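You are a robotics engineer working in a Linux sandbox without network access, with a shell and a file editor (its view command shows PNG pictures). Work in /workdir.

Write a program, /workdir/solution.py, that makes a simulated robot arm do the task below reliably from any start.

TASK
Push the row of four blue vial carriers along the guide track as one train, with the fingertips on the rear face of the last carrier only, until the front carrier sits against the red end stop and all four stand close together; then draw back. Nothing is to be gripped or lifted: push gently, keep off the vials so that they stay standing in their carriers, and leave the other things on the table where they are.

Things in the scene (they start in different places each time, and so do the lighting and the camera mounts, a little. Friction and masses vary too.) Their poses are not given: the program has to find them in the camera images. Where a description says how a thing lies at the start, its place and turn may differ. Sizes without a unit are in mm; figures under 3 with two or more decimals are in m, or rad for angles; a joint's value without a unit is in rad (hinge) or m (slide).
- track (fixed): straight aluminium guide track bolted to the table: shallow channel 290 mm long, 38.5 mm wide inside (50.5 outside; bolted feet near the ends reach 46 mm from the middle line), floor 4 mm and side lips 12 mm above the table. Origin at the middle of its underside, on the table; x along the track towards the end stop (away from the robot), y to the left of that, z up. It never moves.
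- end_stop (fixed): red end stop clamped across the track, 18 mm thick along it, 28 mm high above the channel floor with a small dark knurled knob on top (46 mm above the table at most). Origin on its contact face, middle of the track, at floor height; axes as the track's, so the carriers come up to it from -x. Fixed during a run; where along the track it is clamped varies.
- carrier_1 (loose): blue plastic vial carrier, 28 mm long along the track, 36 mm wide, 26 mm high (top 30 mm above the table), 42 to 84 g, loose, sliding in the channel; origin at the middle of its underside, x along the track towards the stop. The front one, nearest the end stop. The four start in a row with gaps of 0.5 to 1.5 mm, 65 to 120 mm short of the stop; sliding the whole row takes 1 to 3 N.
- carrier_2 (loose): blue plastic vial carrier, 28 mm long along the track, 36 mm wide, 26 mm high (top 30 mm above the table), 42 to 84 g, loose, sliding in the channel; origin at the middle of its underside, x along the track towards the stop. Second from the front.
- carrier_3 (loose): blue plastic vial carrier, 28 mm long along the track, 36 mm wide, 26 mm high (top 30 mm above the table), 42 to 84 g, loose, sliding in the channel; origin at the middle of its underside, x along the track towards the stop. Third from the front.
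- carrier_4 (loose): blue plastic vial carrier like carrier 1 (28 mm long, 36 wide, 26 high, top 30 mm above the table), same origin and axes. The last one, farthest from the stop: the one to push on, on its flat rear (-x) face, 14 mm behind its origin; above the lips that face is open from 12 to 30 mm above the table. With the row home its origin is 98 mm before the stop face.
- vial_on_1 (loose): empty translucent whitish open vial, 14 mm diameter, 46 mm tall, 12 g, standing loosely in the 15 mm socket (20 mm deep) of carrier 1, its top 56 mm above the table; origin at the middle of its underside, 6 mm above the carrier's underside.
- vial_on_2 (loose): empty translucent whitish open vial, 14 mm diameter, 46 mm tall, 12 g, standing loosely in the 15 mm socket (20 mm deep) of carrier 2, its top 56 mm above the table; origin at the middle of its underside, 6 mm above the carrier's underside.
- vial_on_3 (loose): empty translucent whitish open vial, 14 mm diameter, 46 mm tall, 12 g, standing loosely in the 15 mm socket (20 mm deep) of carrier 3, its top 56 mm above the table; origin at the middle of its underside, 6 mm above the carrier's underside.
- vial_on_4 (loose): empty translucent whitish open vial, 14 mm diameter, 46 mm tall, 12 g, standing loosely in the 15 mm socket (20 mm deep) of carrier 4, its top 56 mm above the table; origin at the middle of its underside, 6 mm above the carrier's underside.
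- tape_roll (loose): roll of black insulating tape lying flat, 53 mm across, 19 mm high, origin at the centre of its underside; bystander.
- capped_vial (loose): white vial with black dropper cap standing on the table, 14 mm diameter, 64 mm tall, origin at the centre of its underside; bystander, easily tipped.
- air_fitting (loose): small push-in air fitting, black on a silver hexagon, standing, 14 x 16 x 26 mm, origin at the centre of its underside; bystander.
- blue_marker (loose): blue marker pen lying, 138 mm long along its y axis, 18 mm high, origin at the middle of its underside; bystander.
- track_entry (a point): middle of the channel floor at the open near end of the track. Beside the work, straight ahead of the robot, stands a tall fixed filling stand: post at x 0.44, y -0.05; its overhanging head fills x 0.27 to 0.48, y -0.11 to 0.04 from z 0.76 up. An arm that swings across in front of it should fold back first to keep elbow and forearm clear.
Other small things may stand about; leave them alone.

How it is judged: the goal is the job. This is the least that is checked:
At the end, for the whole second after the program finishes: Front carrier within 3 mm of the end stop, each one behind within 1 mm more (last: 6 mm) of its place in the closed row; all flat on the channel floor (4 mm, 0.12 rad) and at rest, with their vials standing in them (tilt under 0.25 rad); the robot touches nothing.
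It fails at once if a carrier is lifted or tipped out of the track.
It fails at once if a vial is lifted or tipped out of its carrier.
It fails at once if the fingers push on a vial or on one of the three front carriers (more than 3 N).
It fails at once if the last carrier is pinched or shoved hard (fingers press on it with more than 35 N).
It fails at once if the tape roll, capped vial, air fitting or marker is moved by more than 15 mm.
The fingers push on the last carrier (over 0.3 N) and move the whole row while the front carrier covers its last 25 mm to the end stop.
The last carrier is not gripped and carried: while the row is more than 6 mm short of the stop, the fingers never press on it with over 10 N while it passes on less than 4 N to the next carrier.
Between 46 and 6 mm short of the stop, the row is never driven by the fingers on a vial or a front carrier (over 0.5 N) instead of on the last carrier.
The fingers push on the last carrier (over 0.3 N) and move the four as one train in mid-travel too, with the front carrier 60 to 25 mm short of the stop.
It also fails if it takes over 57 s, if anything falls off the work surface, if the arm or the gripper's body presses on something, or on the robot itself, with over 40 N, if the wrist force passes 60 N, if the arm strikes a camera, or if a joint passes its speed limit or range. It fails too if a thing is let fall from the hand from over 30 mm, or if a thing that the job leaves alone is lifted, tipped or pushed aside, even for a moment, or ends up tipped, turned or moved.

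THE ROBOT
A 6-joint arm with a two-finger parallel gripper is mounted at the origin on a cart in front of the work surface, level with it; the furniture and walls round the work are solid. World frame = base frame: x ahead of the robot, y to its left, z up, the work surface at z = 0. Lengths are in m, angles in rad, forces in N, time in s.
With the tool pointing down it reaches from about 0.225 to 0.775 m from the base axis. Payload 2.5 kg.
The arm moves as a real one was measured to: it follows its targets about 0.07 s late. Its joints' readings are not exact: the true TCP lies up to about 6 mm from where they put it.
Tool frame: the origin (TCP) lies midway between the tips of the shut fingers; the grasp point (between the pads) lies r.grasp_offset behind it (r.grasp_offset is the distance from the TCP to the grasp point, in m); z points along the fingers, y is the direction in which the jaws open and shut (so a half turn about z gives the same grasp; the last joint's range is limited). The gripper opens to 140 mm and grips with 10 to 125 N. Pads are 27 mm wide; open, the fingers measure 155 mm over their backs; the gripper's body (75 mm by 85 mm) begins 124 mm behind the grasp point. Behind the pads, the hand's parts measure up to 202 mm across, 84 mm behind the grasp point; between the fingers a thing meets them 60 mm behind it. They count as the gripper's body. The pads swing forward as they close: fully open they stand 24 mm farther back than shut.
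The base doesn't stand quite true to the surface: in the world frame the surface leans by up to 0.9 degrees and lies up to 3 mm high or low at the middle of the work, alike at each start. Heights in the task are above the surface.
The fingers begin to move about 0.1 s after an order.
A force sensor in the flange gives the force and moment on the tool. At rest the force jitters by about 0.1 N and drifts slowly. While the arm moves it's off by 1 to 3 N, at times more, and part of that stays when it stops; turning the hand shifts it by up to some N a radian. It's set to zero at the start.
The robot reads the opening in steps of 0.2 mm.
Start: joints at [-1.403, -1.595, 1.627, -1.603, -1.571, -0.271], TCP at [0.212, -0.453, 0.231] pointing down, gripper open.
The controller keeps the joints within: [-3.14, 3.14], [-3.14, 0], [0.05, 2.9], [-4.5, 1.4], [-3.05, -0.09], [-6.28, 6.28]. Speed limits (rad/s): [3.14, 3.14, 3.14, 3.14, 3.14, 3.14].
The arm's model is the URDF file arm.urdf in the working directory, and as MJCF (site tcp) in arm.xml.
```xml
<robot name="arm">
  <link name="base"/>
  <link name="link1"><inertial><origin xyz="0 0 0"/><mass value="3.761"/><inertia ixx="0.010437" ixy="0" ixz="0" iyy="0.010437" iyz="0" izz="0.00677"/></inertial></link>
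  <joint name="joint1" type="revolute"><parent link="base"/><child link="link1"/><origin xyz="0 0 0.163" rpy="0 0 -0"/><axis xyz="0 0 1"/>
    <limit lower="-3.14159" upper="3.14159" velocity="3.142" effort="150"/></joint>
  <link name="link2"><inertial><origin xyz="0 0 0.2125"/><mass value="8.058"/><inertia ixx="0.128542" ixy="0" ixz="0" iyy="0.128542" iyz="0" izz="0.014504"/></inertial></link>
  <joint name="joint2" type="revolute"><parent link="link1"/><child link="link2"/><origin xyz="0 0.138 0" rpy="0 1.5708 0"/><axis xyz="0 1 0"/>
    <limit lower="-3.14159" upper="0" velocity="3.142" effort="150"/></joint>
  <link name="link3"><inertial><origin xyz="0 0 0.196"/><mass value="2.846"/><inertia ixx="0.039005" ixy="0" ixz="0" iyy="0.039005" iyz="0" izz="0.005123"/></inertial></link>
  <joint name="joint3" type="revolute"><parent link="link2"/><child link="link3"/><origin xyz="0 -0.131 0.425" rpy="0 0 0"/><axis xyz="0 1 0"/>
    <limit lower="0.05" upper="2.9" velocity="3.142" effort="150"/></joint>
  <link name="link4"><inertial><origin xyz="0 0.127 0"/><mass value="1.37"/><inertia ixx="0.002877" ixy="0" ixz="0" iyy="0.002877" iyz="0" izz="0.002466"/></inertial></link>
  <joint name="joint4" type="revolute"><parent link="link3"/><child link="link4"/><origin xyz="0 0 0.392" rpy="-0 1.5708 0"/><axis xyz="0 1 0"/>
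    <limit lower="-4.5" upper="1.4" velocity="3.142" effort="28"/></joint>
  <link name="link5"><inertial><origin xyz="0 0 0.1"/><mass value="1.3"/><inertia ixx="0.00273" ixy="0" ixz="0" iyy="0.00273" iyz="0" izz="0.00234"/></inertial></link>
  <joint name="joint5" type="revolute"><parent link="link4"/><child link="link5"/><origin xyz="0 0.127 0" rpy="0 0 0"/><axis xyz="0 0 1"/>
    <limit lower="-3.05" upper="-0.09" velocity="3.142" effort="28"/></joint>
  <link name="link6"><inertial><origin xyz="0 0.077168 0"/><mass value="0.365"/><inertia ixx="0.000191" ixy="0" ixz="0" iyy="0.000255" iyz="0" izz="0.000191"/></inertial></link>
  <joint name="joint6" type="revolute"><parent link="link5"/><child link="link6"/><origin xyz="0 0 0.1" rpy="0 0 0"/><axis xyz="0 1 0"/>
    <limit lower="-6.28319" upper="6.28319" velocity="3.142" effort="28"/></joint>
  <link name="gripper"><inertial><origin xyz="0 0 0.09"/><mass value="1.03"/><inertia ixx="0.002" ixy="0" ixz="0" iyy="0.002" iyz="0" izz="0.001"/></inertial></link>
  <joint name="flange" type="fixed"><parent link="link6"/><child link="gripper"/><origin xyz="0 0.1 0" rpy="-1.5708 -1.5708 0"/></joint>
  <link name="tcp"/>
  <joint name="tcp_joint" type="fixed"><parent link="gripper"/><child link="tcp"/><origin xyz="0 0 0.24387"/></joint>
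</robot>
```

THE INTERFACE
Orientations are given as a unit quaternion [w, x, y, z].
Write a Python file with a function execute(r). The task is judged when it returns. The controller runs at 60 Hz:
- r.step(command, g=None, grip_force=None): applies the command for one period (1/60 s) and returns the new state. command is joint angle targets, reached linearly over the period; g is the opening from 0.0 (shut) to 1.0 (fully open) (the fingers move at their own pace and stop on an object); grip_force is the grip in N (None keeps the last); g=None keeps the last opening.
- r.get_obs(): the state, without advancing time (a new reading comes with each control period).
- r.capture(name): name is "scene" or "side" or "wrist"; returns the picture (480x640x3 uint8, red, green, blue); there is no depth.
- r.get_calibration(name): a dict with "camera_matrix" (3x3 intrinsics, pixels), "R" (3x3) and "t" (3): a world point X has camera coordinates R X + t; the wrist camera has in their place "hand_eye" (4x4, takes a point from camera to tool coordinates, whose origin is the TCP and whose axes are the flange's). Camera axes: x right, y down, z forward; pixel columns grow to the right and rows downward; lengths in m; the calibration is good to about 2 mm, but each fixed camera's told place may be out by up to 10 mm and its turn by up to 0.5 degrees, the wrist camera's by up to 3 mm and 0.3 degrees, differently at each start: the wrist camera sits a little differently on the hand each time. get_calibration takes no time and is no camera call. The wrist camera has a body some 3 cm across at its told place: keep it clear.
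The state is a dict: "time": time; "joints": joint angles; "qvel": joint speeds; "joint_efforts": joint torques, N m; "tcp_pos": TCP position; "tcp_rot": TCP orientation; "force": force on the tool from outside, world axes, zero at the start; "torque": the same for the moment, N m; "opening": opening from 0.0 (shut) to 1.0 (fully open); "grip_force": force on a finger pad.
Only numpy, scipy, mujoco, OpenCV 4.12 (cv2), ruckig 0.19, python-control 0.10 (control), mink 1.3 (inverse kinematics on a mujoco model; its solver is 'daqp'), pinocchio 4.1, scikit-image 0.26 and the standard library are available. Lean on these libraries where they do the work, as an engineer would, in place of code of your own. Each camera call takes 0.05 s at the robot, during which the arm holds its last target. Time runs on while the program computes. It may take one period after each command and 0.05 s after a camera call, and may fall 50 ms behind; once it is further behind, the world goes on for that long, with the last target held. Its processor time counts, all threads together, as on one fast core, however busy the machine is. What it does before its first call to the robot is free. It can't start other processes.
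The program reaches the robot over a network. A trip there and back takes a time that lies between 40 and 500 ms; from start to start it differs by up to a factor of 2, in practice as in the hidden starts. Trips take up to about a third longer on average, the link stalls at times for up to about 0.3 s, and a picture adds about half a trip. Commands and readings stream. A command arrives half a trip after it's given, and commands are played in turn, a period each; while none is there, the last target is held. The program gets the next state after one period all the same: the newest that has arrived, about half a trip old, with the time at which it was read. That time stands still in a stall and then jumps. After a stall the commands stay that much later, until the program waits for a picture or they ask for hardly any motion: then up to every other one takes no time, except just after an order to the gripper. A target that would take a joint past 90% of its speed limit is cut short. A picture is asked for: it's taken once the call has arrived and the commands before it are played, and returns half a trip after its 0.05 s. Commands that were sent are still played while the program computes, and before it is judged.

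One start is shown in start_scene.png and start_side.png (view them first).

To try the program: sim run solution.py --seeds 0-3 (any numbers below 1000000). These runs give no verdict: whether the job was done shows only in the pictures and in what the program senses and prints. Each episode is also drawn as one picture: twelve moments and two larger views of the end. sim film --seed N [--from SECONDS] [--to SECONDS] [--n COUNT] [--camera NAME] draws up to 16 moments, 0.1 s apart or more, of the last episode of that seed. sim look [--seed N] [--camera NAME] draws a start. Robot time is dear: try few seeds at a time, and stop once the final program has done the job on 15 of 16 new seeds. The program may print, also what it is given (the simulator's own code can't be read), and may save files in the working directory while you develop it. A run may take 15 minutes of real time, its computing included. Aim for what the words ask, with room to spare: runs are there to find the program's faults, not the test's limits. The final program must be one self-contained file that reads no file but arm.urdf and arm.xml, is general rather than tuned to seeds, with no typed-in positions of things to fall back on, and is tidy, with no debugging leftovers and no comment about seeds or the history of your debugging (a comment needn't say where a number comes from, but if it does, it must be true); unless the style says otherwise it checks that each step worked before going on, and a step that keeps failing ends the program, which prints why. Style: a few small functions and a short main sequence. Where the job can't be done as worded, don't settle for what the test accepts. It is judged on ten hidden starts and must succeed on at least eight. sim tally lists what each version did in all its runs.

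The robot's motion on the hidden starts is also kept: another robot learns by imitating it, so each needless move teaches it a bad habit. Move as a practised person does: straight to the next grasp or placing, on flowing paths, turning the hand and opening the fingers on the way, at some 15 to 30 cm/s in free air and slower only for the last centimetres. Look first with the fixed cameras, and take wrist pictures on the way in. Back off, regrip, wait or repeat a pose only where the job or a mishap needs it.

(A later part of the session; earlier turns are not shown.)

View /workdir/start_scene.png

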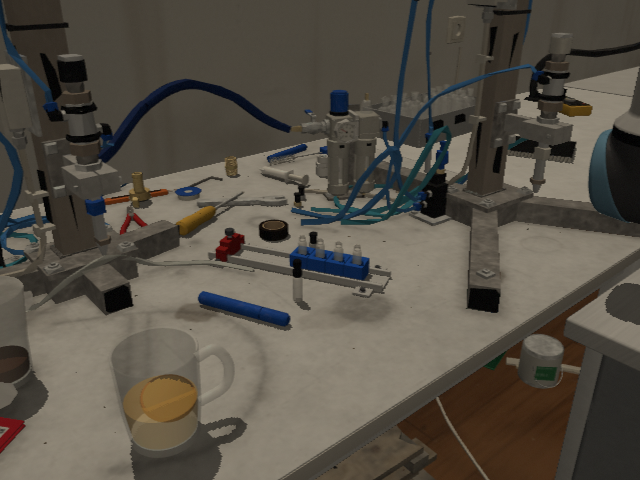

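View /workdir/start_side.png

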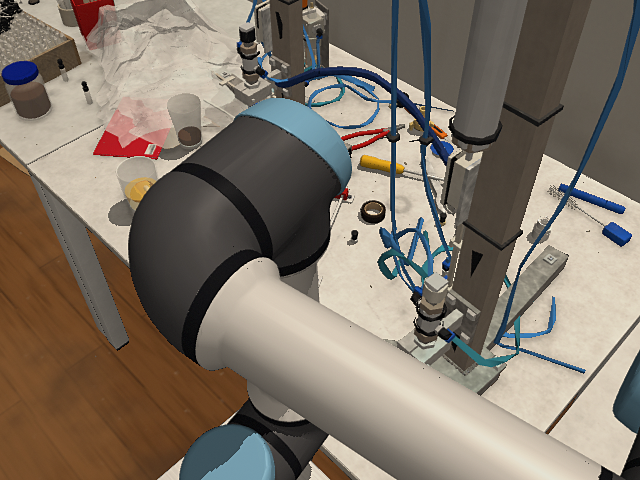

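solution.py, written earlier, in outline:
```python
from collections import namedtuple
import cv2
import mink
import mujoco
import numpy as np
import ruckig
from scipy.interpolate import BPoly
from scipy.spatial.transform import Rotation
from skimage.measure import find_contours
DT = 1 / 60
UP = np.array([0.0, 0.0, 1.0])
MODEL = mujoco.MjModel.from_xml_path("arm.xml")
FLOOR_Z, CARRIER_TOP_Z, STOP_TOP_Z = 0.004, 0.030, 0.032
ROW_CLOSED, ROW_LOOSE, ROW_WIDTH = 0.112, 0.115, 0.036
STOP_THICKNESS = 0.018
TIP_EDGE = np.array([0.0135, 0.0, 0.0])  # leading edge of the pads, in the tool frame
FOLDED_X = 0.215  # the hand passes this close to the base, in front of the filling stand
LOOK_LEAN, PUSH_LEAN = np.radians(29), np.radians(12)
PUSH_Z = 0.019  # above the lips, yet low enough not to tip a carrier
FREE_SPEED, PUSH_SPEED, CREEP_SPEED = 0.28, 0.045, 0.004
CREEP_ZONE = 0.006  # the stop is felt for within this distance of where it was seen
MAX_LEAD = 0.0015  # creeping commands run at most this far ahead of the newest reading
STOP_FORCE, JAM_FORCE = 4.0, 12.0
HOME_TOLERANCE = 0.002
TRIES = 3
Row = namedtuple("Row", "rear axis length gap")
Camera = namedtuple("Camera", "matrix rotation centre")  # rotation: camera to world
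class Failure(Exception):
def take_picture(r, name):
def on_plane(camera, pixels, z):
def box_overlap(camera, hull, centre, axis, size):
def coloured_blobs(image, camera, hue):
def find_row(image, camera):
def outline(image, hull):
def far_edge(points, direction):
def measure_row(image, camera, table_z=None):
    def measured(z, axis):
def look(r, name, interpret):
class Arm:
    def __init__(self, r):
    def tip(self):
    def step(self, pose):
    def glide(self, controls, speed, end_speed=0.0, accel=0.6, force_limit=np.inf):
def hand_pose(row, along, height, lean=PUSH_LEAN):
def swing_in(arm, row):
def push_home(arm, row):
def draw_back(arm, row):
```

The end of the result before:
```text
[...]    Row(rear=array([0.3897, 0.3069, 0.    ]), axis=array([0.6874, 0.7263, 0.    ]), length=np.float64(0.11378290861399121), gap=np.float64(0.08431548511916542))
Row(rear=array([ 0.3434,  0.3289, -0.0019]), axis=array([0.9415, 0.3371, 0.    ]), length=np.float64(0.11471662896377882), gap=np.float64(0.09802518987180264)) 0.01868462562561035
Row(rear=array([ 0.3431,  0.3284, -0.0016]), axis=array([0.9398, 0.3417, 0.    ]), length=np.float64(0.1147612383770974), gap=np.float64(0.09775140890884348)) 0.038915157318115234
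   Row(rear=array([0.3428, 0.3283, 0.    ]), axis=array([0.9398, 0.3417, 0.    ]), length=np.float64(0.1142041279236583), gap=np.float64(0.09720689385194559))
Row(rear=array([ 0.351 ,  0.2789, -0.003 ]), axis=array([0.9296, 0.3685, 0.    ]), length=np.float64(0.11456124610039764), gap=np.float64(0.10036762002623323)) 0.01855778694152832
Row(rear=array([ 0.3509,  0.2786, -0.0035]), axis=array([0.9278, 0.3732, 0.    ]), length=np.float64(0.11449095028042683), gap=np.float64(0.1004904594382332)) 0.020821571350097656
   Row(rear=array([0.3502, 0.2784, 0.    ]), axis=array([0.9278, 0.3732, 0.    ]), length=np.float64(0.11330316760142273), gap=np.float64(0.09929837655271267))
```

```bash
cd /workdir; cat > dev/wrap.txt <<'E'

_execute=execute
class Rec:
    def __init__(s,r): s.r=r; s.log=[]; s.pics=[]
    def __getattr__(s,n): return getattr(s.r,n)
    def step(s,q,**k):
        o=s.r.step(q,**k); s.log.append((np.array(q),o)); return o
    def capture(s,n):
        im=s.r.capture(n); s.pics.append((n,im,s.r.get_calibration(n),s.r.get_obs(),len(s.log))); return im
def execute(r):
    import pickle
    R=Rec(r); _execute(R)
    name='/workdir/dev/r_%d.pkl'%(int(R.pics[0][1].sum())%100000); print(name)
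    if TOUCH:
        p=R.pics[1]
        class F:
            capture=lambda s,n:p[1]; get_calibration=lambda s,n:p[2]; get_obs=lambda s:p[3]
        row=measure_row(*take_picture(F(),'wrist')); arm=Arm(r)
        a=row.gap-.03; z=.017
        arm.glide([hand_pose(row,a,z)],.1)
        for _ in range(30): arm.step(arm.pose)
        f0=arm.state['force'][2]
        while arm.state['force'][2]-f0<2 and z>0:
            z-=.003*DT; arm.step(hand_pose(row,a,z))
        print('floor touch: edge height',(arm.tip()[2]-row.rear[2])*1000,'expected',4+27*np.sin(PUSH_LEAN))
        arm.glide([hand_pose(row,a,.05)],.1)
    pickle.dump((R.log,R.pics),open(name,'wb'))
E
(cat solution.py; echo TOUCH=True; cat dev/wrap.txt) > dev/run.py; sim run dev/run.py --seeds 0-2
cat > dev/plot.py <<'E'
import sys,glob,pickle,os;sys.path.insert(0,'.')
from solution import *
fs=sorted(glob.glob('dev/r_*.pkl'),key=os.path.getmtime)[-int(sys.argv[1]):]
d=mujoco.MjData(MODEL);rows=[]
for f in fs:
    log,pics=pickle.load(open(f,'rb'));p=pics[1]
    class F:
        capture=lambda s,n:p[1]; get_calibration=lambda s,n:p[2]; get_obs=lambda s:p[3]
    row=measure_row(*take_picture(F(),'wrist'));home=row.length+row.gap-ROW_CLOSED
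    A=[]
    for q,o in log[p[4]:pics[2][4]]:
        d.qpos[:]=q;mujoco.mj_kinematics(MODEL,d);c=d.site_xpos[0]+d.site_xmat[0].reshape(3,3)@TIP_EDGE
        m=o['tcp_pos']+Rotation.from_quat(o['tcp_rot'],scalar_first=True).apply(TIP_EDGE)
        A.append([o['time'],((c-row.rear)@row.axis-home)*1e3,((m-row.rear)@row.axis-home)*1e3,-o['force']@row.axis,o['force']@np.cross(UP,row.axis),o['force'][2],m[2]*1e3])
    A=np.array(A);np.save(f[:-4],A);A[:,3:6]-=A[70,3:6]
    im=np.full((300,1500,3),255,np.uint8)
    for v in range(-10,30,5): cv2.line(im,(0,200-v*8),(1500,200-v*8),(200,200,200) if v else (0,0,0))
    for k,col in((1,(255,0,255)),(2,(0,160,160)),(3,(0,0,255)),(4,(0,160,0)),(5,(255,0,0))):
        cv2.polylines(im,[np.c_[np.arange(len(A))*3,200-A[:,k]*8].astype(np.int32)],False,col)
    cv2.putText(im,f,(0,20),0,.6,0);rows.append(im)
    i=A[:,2].argmax();print(f,'home %.1f maxcmd %.2f maxmeas %.2f peak %.1f'%(home*1e3,A[:,1].max(),A[i,2],A[:,3].max()))
    if len(sys.argv)>2: print(A[i-30:i+12:2].round(2))
cv2.imwrite('dev/a.png',np.vstack(rows))
E
python3 dev/plot.py 3 v
```

View /workdir/dev/a.png

```text
seed 0: ran (19.23 s, 0.13 s of it while the program computed)
  peaks (forces smoothed over 0.04 s; joint_speed as a share of its limit): {'wrist_N': 20.9, 'joint_speed': 0.46}
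  printed:
    Row(rear=array([ 0.34342438,  0.32868831, -0.0019243 ]), axis=array([ 9.40380752e-01,  3.40123568e-01, -3.38314928e-16]), length=np.float64(0.11471681515828841), gap=np.float64(0.09787920337599132))
    Row(rear=array([ 0.43807178,  0.36386502, -0.0019243 ]), axis=array([0.93913389, 0.34355136, 0.        ]), length=np.float64(0.11225177527293206), gap=np.float64(-0.0007530584921493499))
    /workdir/dev/r_66860.pkl
    floor touch: edge height 9.356630095761087 expected 9.613615652079503
seed 1: ran (18.78 s)
  peaks (forces smoothed over 0.04 s; joint_speed as a share of its limit): {'wrist_N': 16.84, 'joint_speed': 0.4}
  printed:
    Row(rear=array([ 0.39026668,  0.3075045 , -0.00248406]), axis=array([0.68684088, 0.72680782, 0.        ]), length=np.float64(0.11463922562512036), gap=np.float64(0.08509225847946389))
    Row(rear=array([ 0.45277032,  0.37187594, -0.00248406]), axis=array([0.67933464, 0.73382862, 0.        ]), length=np.float64(0.11218032001432376), gap=np.float64(-0.0007301540410028506))
    /workdir/dev/r_49892.pkl
    floor touch: edge height 9.509585753345743 expected 9.613615652079503
seed 2: ran (18.66 s, 0.09 s of it while the program computed)
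  peaks (forces smoothed over 0.04 s; joint_speed as a share of its limit): {'wrist_N': 22.1, 'joint_speed': 0.45}
  printed:
    Row(rear=array([ 0.35123541,  0.27879219, -0.00352868]), axis=array([0.92807702, 0.37238831, 0.        ]), length=np.float64(0.11448454866587937), gap=np.float64(0.10071293803496573))
    Row(rear=array([ 0.44677057,  0.31822566, -0.00352868]), axis=array([0.92751025, 0.37379772, 0.        ]), length=np.float64(0.11220164289491097), gap=np.float64(-0.00036799214247507095))
    /workdir/dev/r_71876.pkl
    floor touch: edge height 10.434328168560079 expected 9.613615652079503
seed 0 drawn, picture: /workdir/pics/film_10_0.png
seed 1 drawn, picture: /workdir/pics/film_10_1.png
seed 2 drawn, picture: /workdir/pics/film_10_2.png
3 run
dev/r_71876.pkl home 103.2 maxcmd 5.05 maxmeas 4.11 peak 17.5
[[ 1.050e+01  4.200e+00  2.930e+00  8.900e-01  2.800e-01  1.140e+00
   1.549e+01]
 [ 1.055e+01  4.330e+00  3.130e+00  7.500e-01  3.300e-01  1.250e+00
   1.547e+01]
 [ 1.058e+01  4.470e+00  3.230e+00  6.800e-01  7.000e-02  1.140e+00
   1.548e+01]
 [ 1.061e+01  4.600e+00  3.340e+00  1.760e+00 -2.000e-02  1.800e+00
   1.548e+01]
 [ 1.064e+01  4.730e+00  3.430e+00  2.570e+00  1.400e-01  2.780e+00
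   1.545e+01]
 [ 1.068e+01  4.870e+00  3.500e+00  3.180e+00  2.700e-01  3.780e+00
   1.542e+01]
 [ 1.070e+01  5.000e+00  3.550e+00  3.970e+00  2.900e-01  4.520e+00
   1.540e+01]
 [ 1.074e+01  5.050e+00  3.640e+00  6.030e+00  3.100e-01  5.740e+00
   1.538e+01]
 [ 1.078e+01  4.980e+00  3.730e+00  7.670e+00  1.200e-01  7.390e+00
   1.538e+01]
 [ 1.082e+01  4.710e+00  3.790e+00  9.100e+00 -4.000e-01  8.550e+00
   1.535e+01]
 [ 1.085e+01  4.130e+00  3.850e+00  1.074e+01 -4.300e-01  9.810e+00
   1.534e+01]
 [ 1.088e+01  3.090e+00  3.910e+00  1.258e+01 -4.100e-01  1.085e+01
   1.533e+01]
 [ 1.092e+01  1.490e+00  3.970e+00  1.376e+01 -6.400e-01  1.241e+01
   1.532e+01]
 [ 1.094e+01 -7.000e-01  4.010e+00  1.489e+01 -6.000e-01  1.318e+01
   1.530e+01]
 [ 1.098e+01 -3.390e+00  4.080e+00  1.659e+01 -7.100e-01  1.489e+01
   1.529e+01]
 [ 1.102e+01 -6.390e+00  4.110e+00  1.750e+01 -9.200e-01  1.562e+01
   1.528e+01]
 [ 1.105e+01 -9.500e+00  4.080e+00  1.566e+01 -7.800e-01  1.424e+01
   1.529e+01]
 [ 1.108e+01 -1.254e+01  3.940e+00  1.135e+01 -5.600e-01  1.076e+01
   1.534e+01]
 [ 1.112e+01 -1.536e+01  3.620e+00  4.660e+00  7.100e-01  5.060e+00
   1.542e+01]
 [ 1.114e+01 -1.788e+01  3.120e+00 -5.100e-01  7.700e-01  5.500e-01
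   1.545e+01]
 [ 1.118e+01 -2.008e+01  1.710e+00 -1.250e+00  1.500e-01  7.400e-01
   1.582e+01]]
dev/r_66860.pkl home 100.6 maxcmd 4.87 maxmeas 3.99 peak 15.2
[[ 1.060e+01  3.930e+00  2.770e+00  1.200e-01 -3.800e-01  2.530e+00
   1.710e+01]
 [ 1.063e+01  4.070e+00  2.890e+00  3.300e-01 -6.400e-01  2.500e+00
   1.708e+01]
 [ 1.068e+01  4.200e+00  3.050e+00  3.500e-01 -4.700e-01  2.410e+00
   1.708e+01]
 [ 1.070e+01  4.330e+00  3.150e+00 -1.000e-02 -4.800e-01  2.390e+00
   1.707e+01]
 [ 1.074e+01  4.470e+00  3.300e+00  1.350e+00 -5.400e-01  3.180e+00
   1.708e+01]
 [ 1.077e+01  4.600e+00  3.360e+00  2.310e+00 -2.400e-01  3.920e+00
   1.706e+01]
 [ 1.080e+01  4.730e+00  3.450e+00  3.430e+00 -4.600e-01  4.660e+00
   1.705e+01]
 [ 1.083e+01  4.870e+00  3.500e+00  4.700e+00 -6.000e-01  5.880e+00
   1.702e+01]
 [ 1.088e+01  4.850e+00  3.620e+00  6.190e+00 -5.300e-01  7.200e+00
   1.703e+01]
 [ 1.091e+01  4.690e+00  3.660e+00  7.080e+00 -7.400e-01  8.130e+00
   1.699e+01]
 [ 1.093e+01  4.290e+00  3.690e+00  8.380e+00 -8.400e-01  8.580e+00
   1.698e+01]
 [ 1.097e+01  3.490e+00  3.780e+00  9.680e+00 -6.800e-01  9.870e+00
   1.698e+01]
 [ 1.099e+01  2.180e+00  3.810e+00  1.070e+01 -6.400e-01  1.041e+01
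   1.696e+01]
 [ 1.103e+01  2.800e-01  3.870e+00  1.249e+01 -1.090e+00  1.196e+01
   1.694e+01]
 [ 1.106e+01 -2.170e+00  3.920e+00  1.343e+01 -1.440e+00  1.283e+01
   1.693e+01]
 [ 1.109e+01 -5.040e+00  3.990e+00  1.477e+01 -1.090e+00  1.390e+01
   1.693e+01]
 [ 1.112e+01 -8.130e+00  3.970e+00  1.465e+01 -1.400e+00  1.359e+01
   1.693e+01]
 [ 1.116e+01 -1.122e+01  3.880e+00  1.229e+01 -8.400e-01  1.123e+01
   1.696e+01]
 [ 1.121e+01 -1.417e+01  3.480e+00  3.340e+00  4.500e-01  3.810e+00
   1.706e+01]
 [ 1.123e+01 -1.684e+01  2.970e+00 -7.500e-01  2.200e-01  8.300e-01
   1.709e+01]
 [ 1.127e+01 -1.920e+01  1.920e+00 -5.200e-01 -5.000e-02  1.040e+00
   1.736e+01]]
dev/r_49892.pkl home 87.7 maxcmd 6.00 maxmeas 5.28 peak 12.2
[[ 10.42   4.8    3.89   0.33  -0.63   1.72  16.52]
 [ 10.46   4.93   4.02   0.14  -0.62   1.59  16.53]
 [ 10.49   5.07   4.17   0.14  -0.58   1.69  16.54]
 [ 10.52   5.2    4.3    0.23  -0.35   1.63  16.54]
 [ 10.56   5.33   4.43   0.08  -0.54   1.35  16.54]
 [ 10.59   5.47   4.57   0.07  -0.54   1.3   16.55]
 [ 10.62   5.6    4.7    0.62  -0.87   1.48  16.55]
 [ 10.66   5.73   4.77   1.73  -0.52   2.78  16.5 ]
 [ 10.69   5.87   4.85   3.13  -0.61   3.47  16.5 ]
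 [ 10.72   6.     4.92   4.45  -0.73   4.31  16.49]
 [ 10.76   5.98   4.98   5.86  -0.47   5.42  16.46]
 [ 10.78   5.83   5.04   6.35  -0.45   6.31  16.47]
 [ 10.82   5.42   5.1    7.79  -0.51   7.47  16.45]
 [ 10.86   4.62   5.17   9.29  -0.55   9.    16.43]
 [ 10.89   3.32   5.25  10.79  -0.48   9.99  16.43]
 [ 10.92   1.41   5.28  12.    -0.55  10.75  16.43]
 [ 10.95  -1.04   5.27  11.5   -0.35  10.59  16.42]
 [ 10.98  -3.91   5.21   9.45  -0.59   8.84  16.44]
 [ 11.02  -7.     5.04   5.09  -1.06   5.53  16.49]
 [ 11.06 -10.09   4.44  -1.65  -0.63   0.39  16.56]
 [ 11.09 -13.03   3.46  -1.25  -0.33   0.07  16.73]]
```

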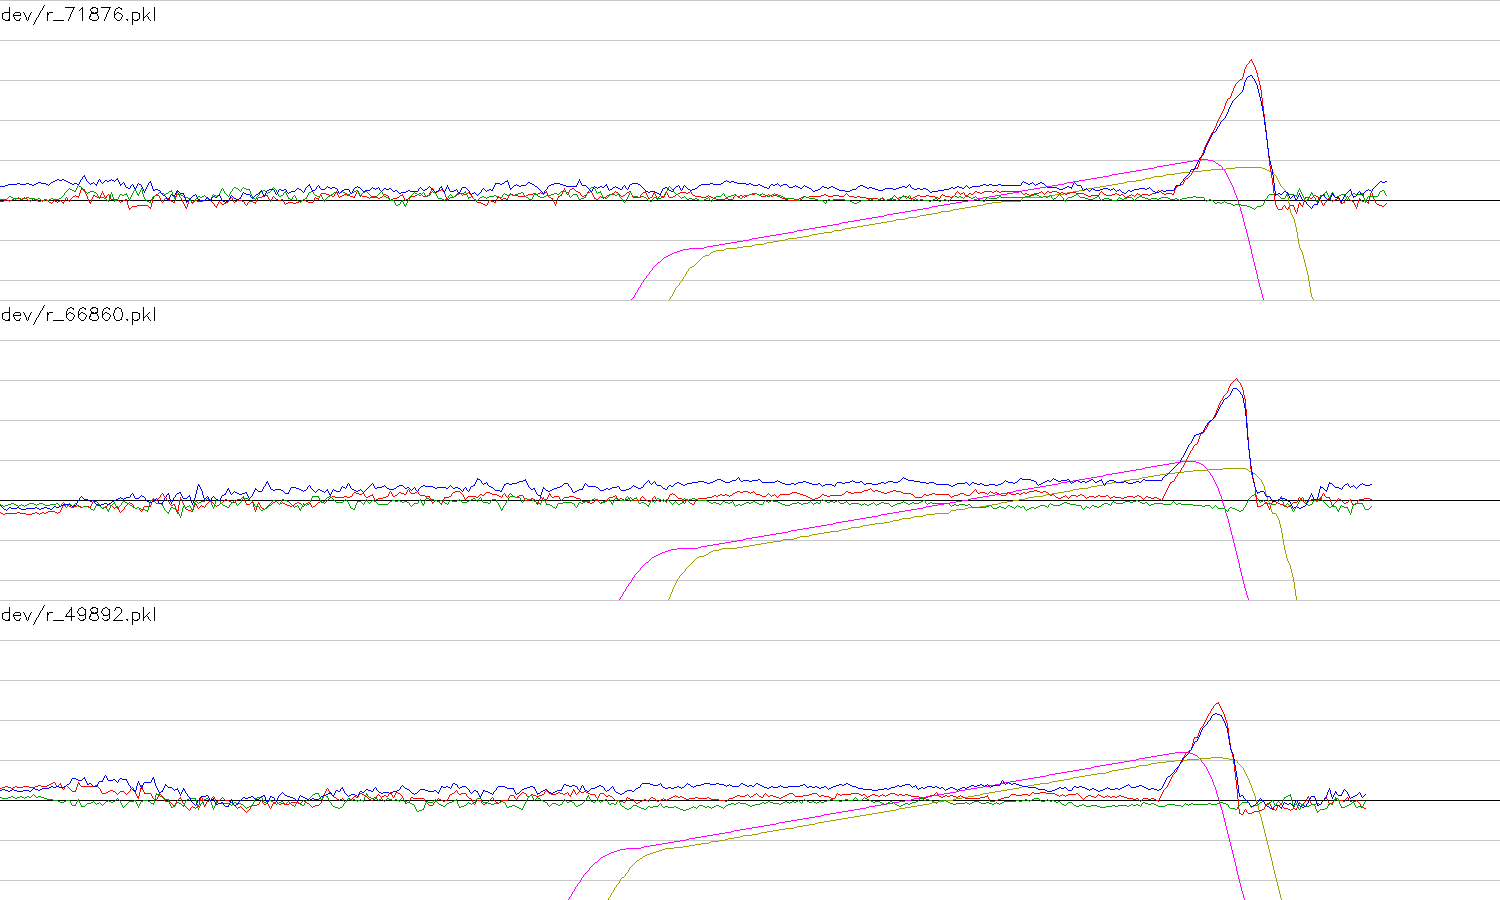

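View /workdir/pics/film_10_0.png

```bash
cd /workdir; sim film --seed 2 --from 4.5 --to 12 --n 9 --camera wrist
```

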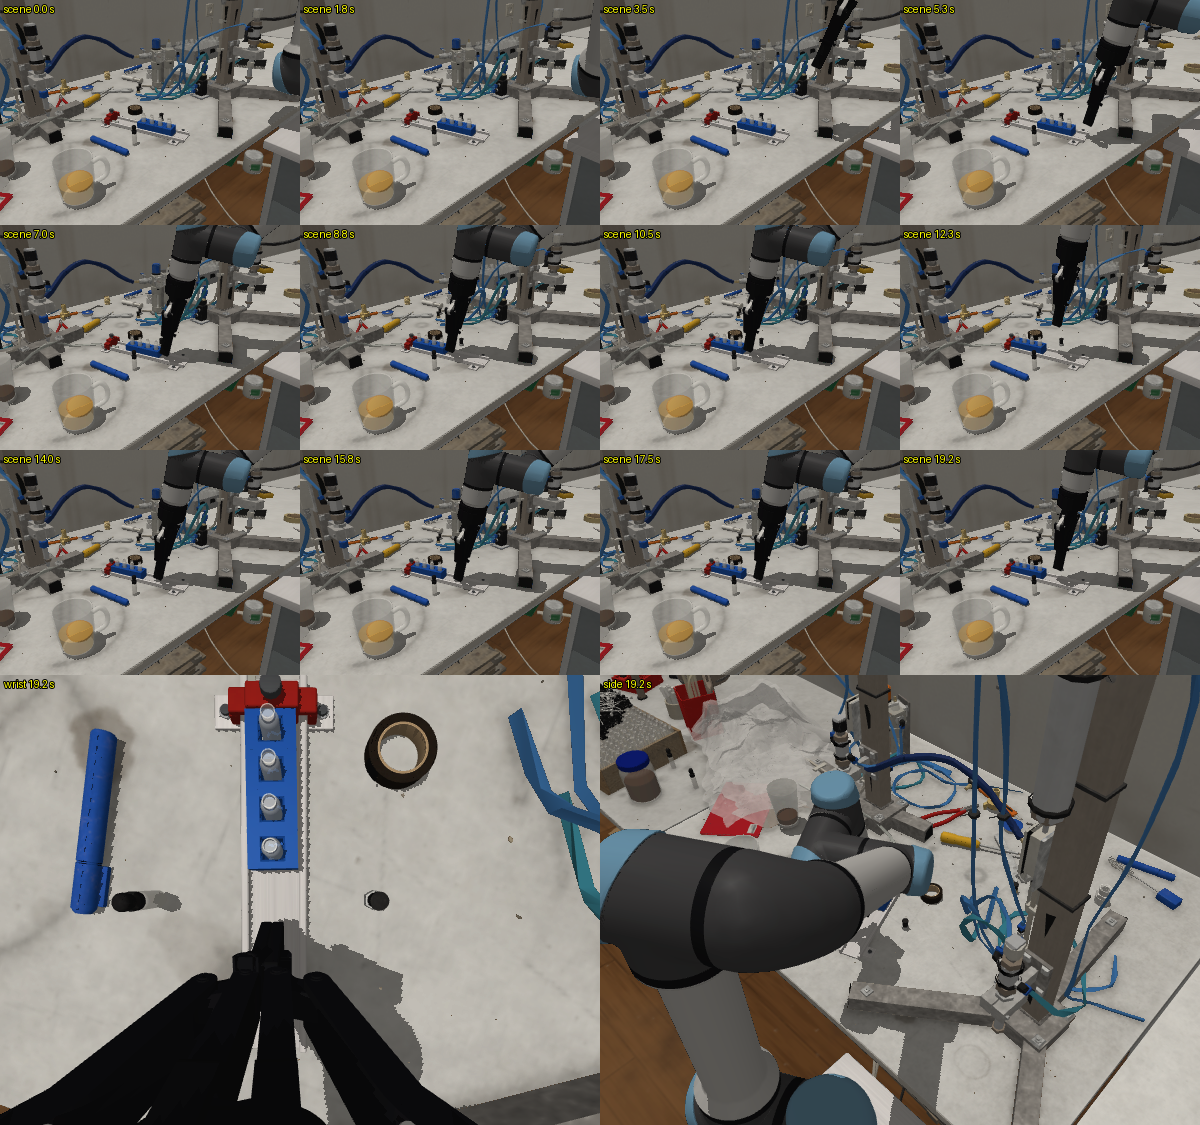

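```text
picture: /workdir/pics/part_1_2.png
```

View /workdir/pics/part_1_2.png

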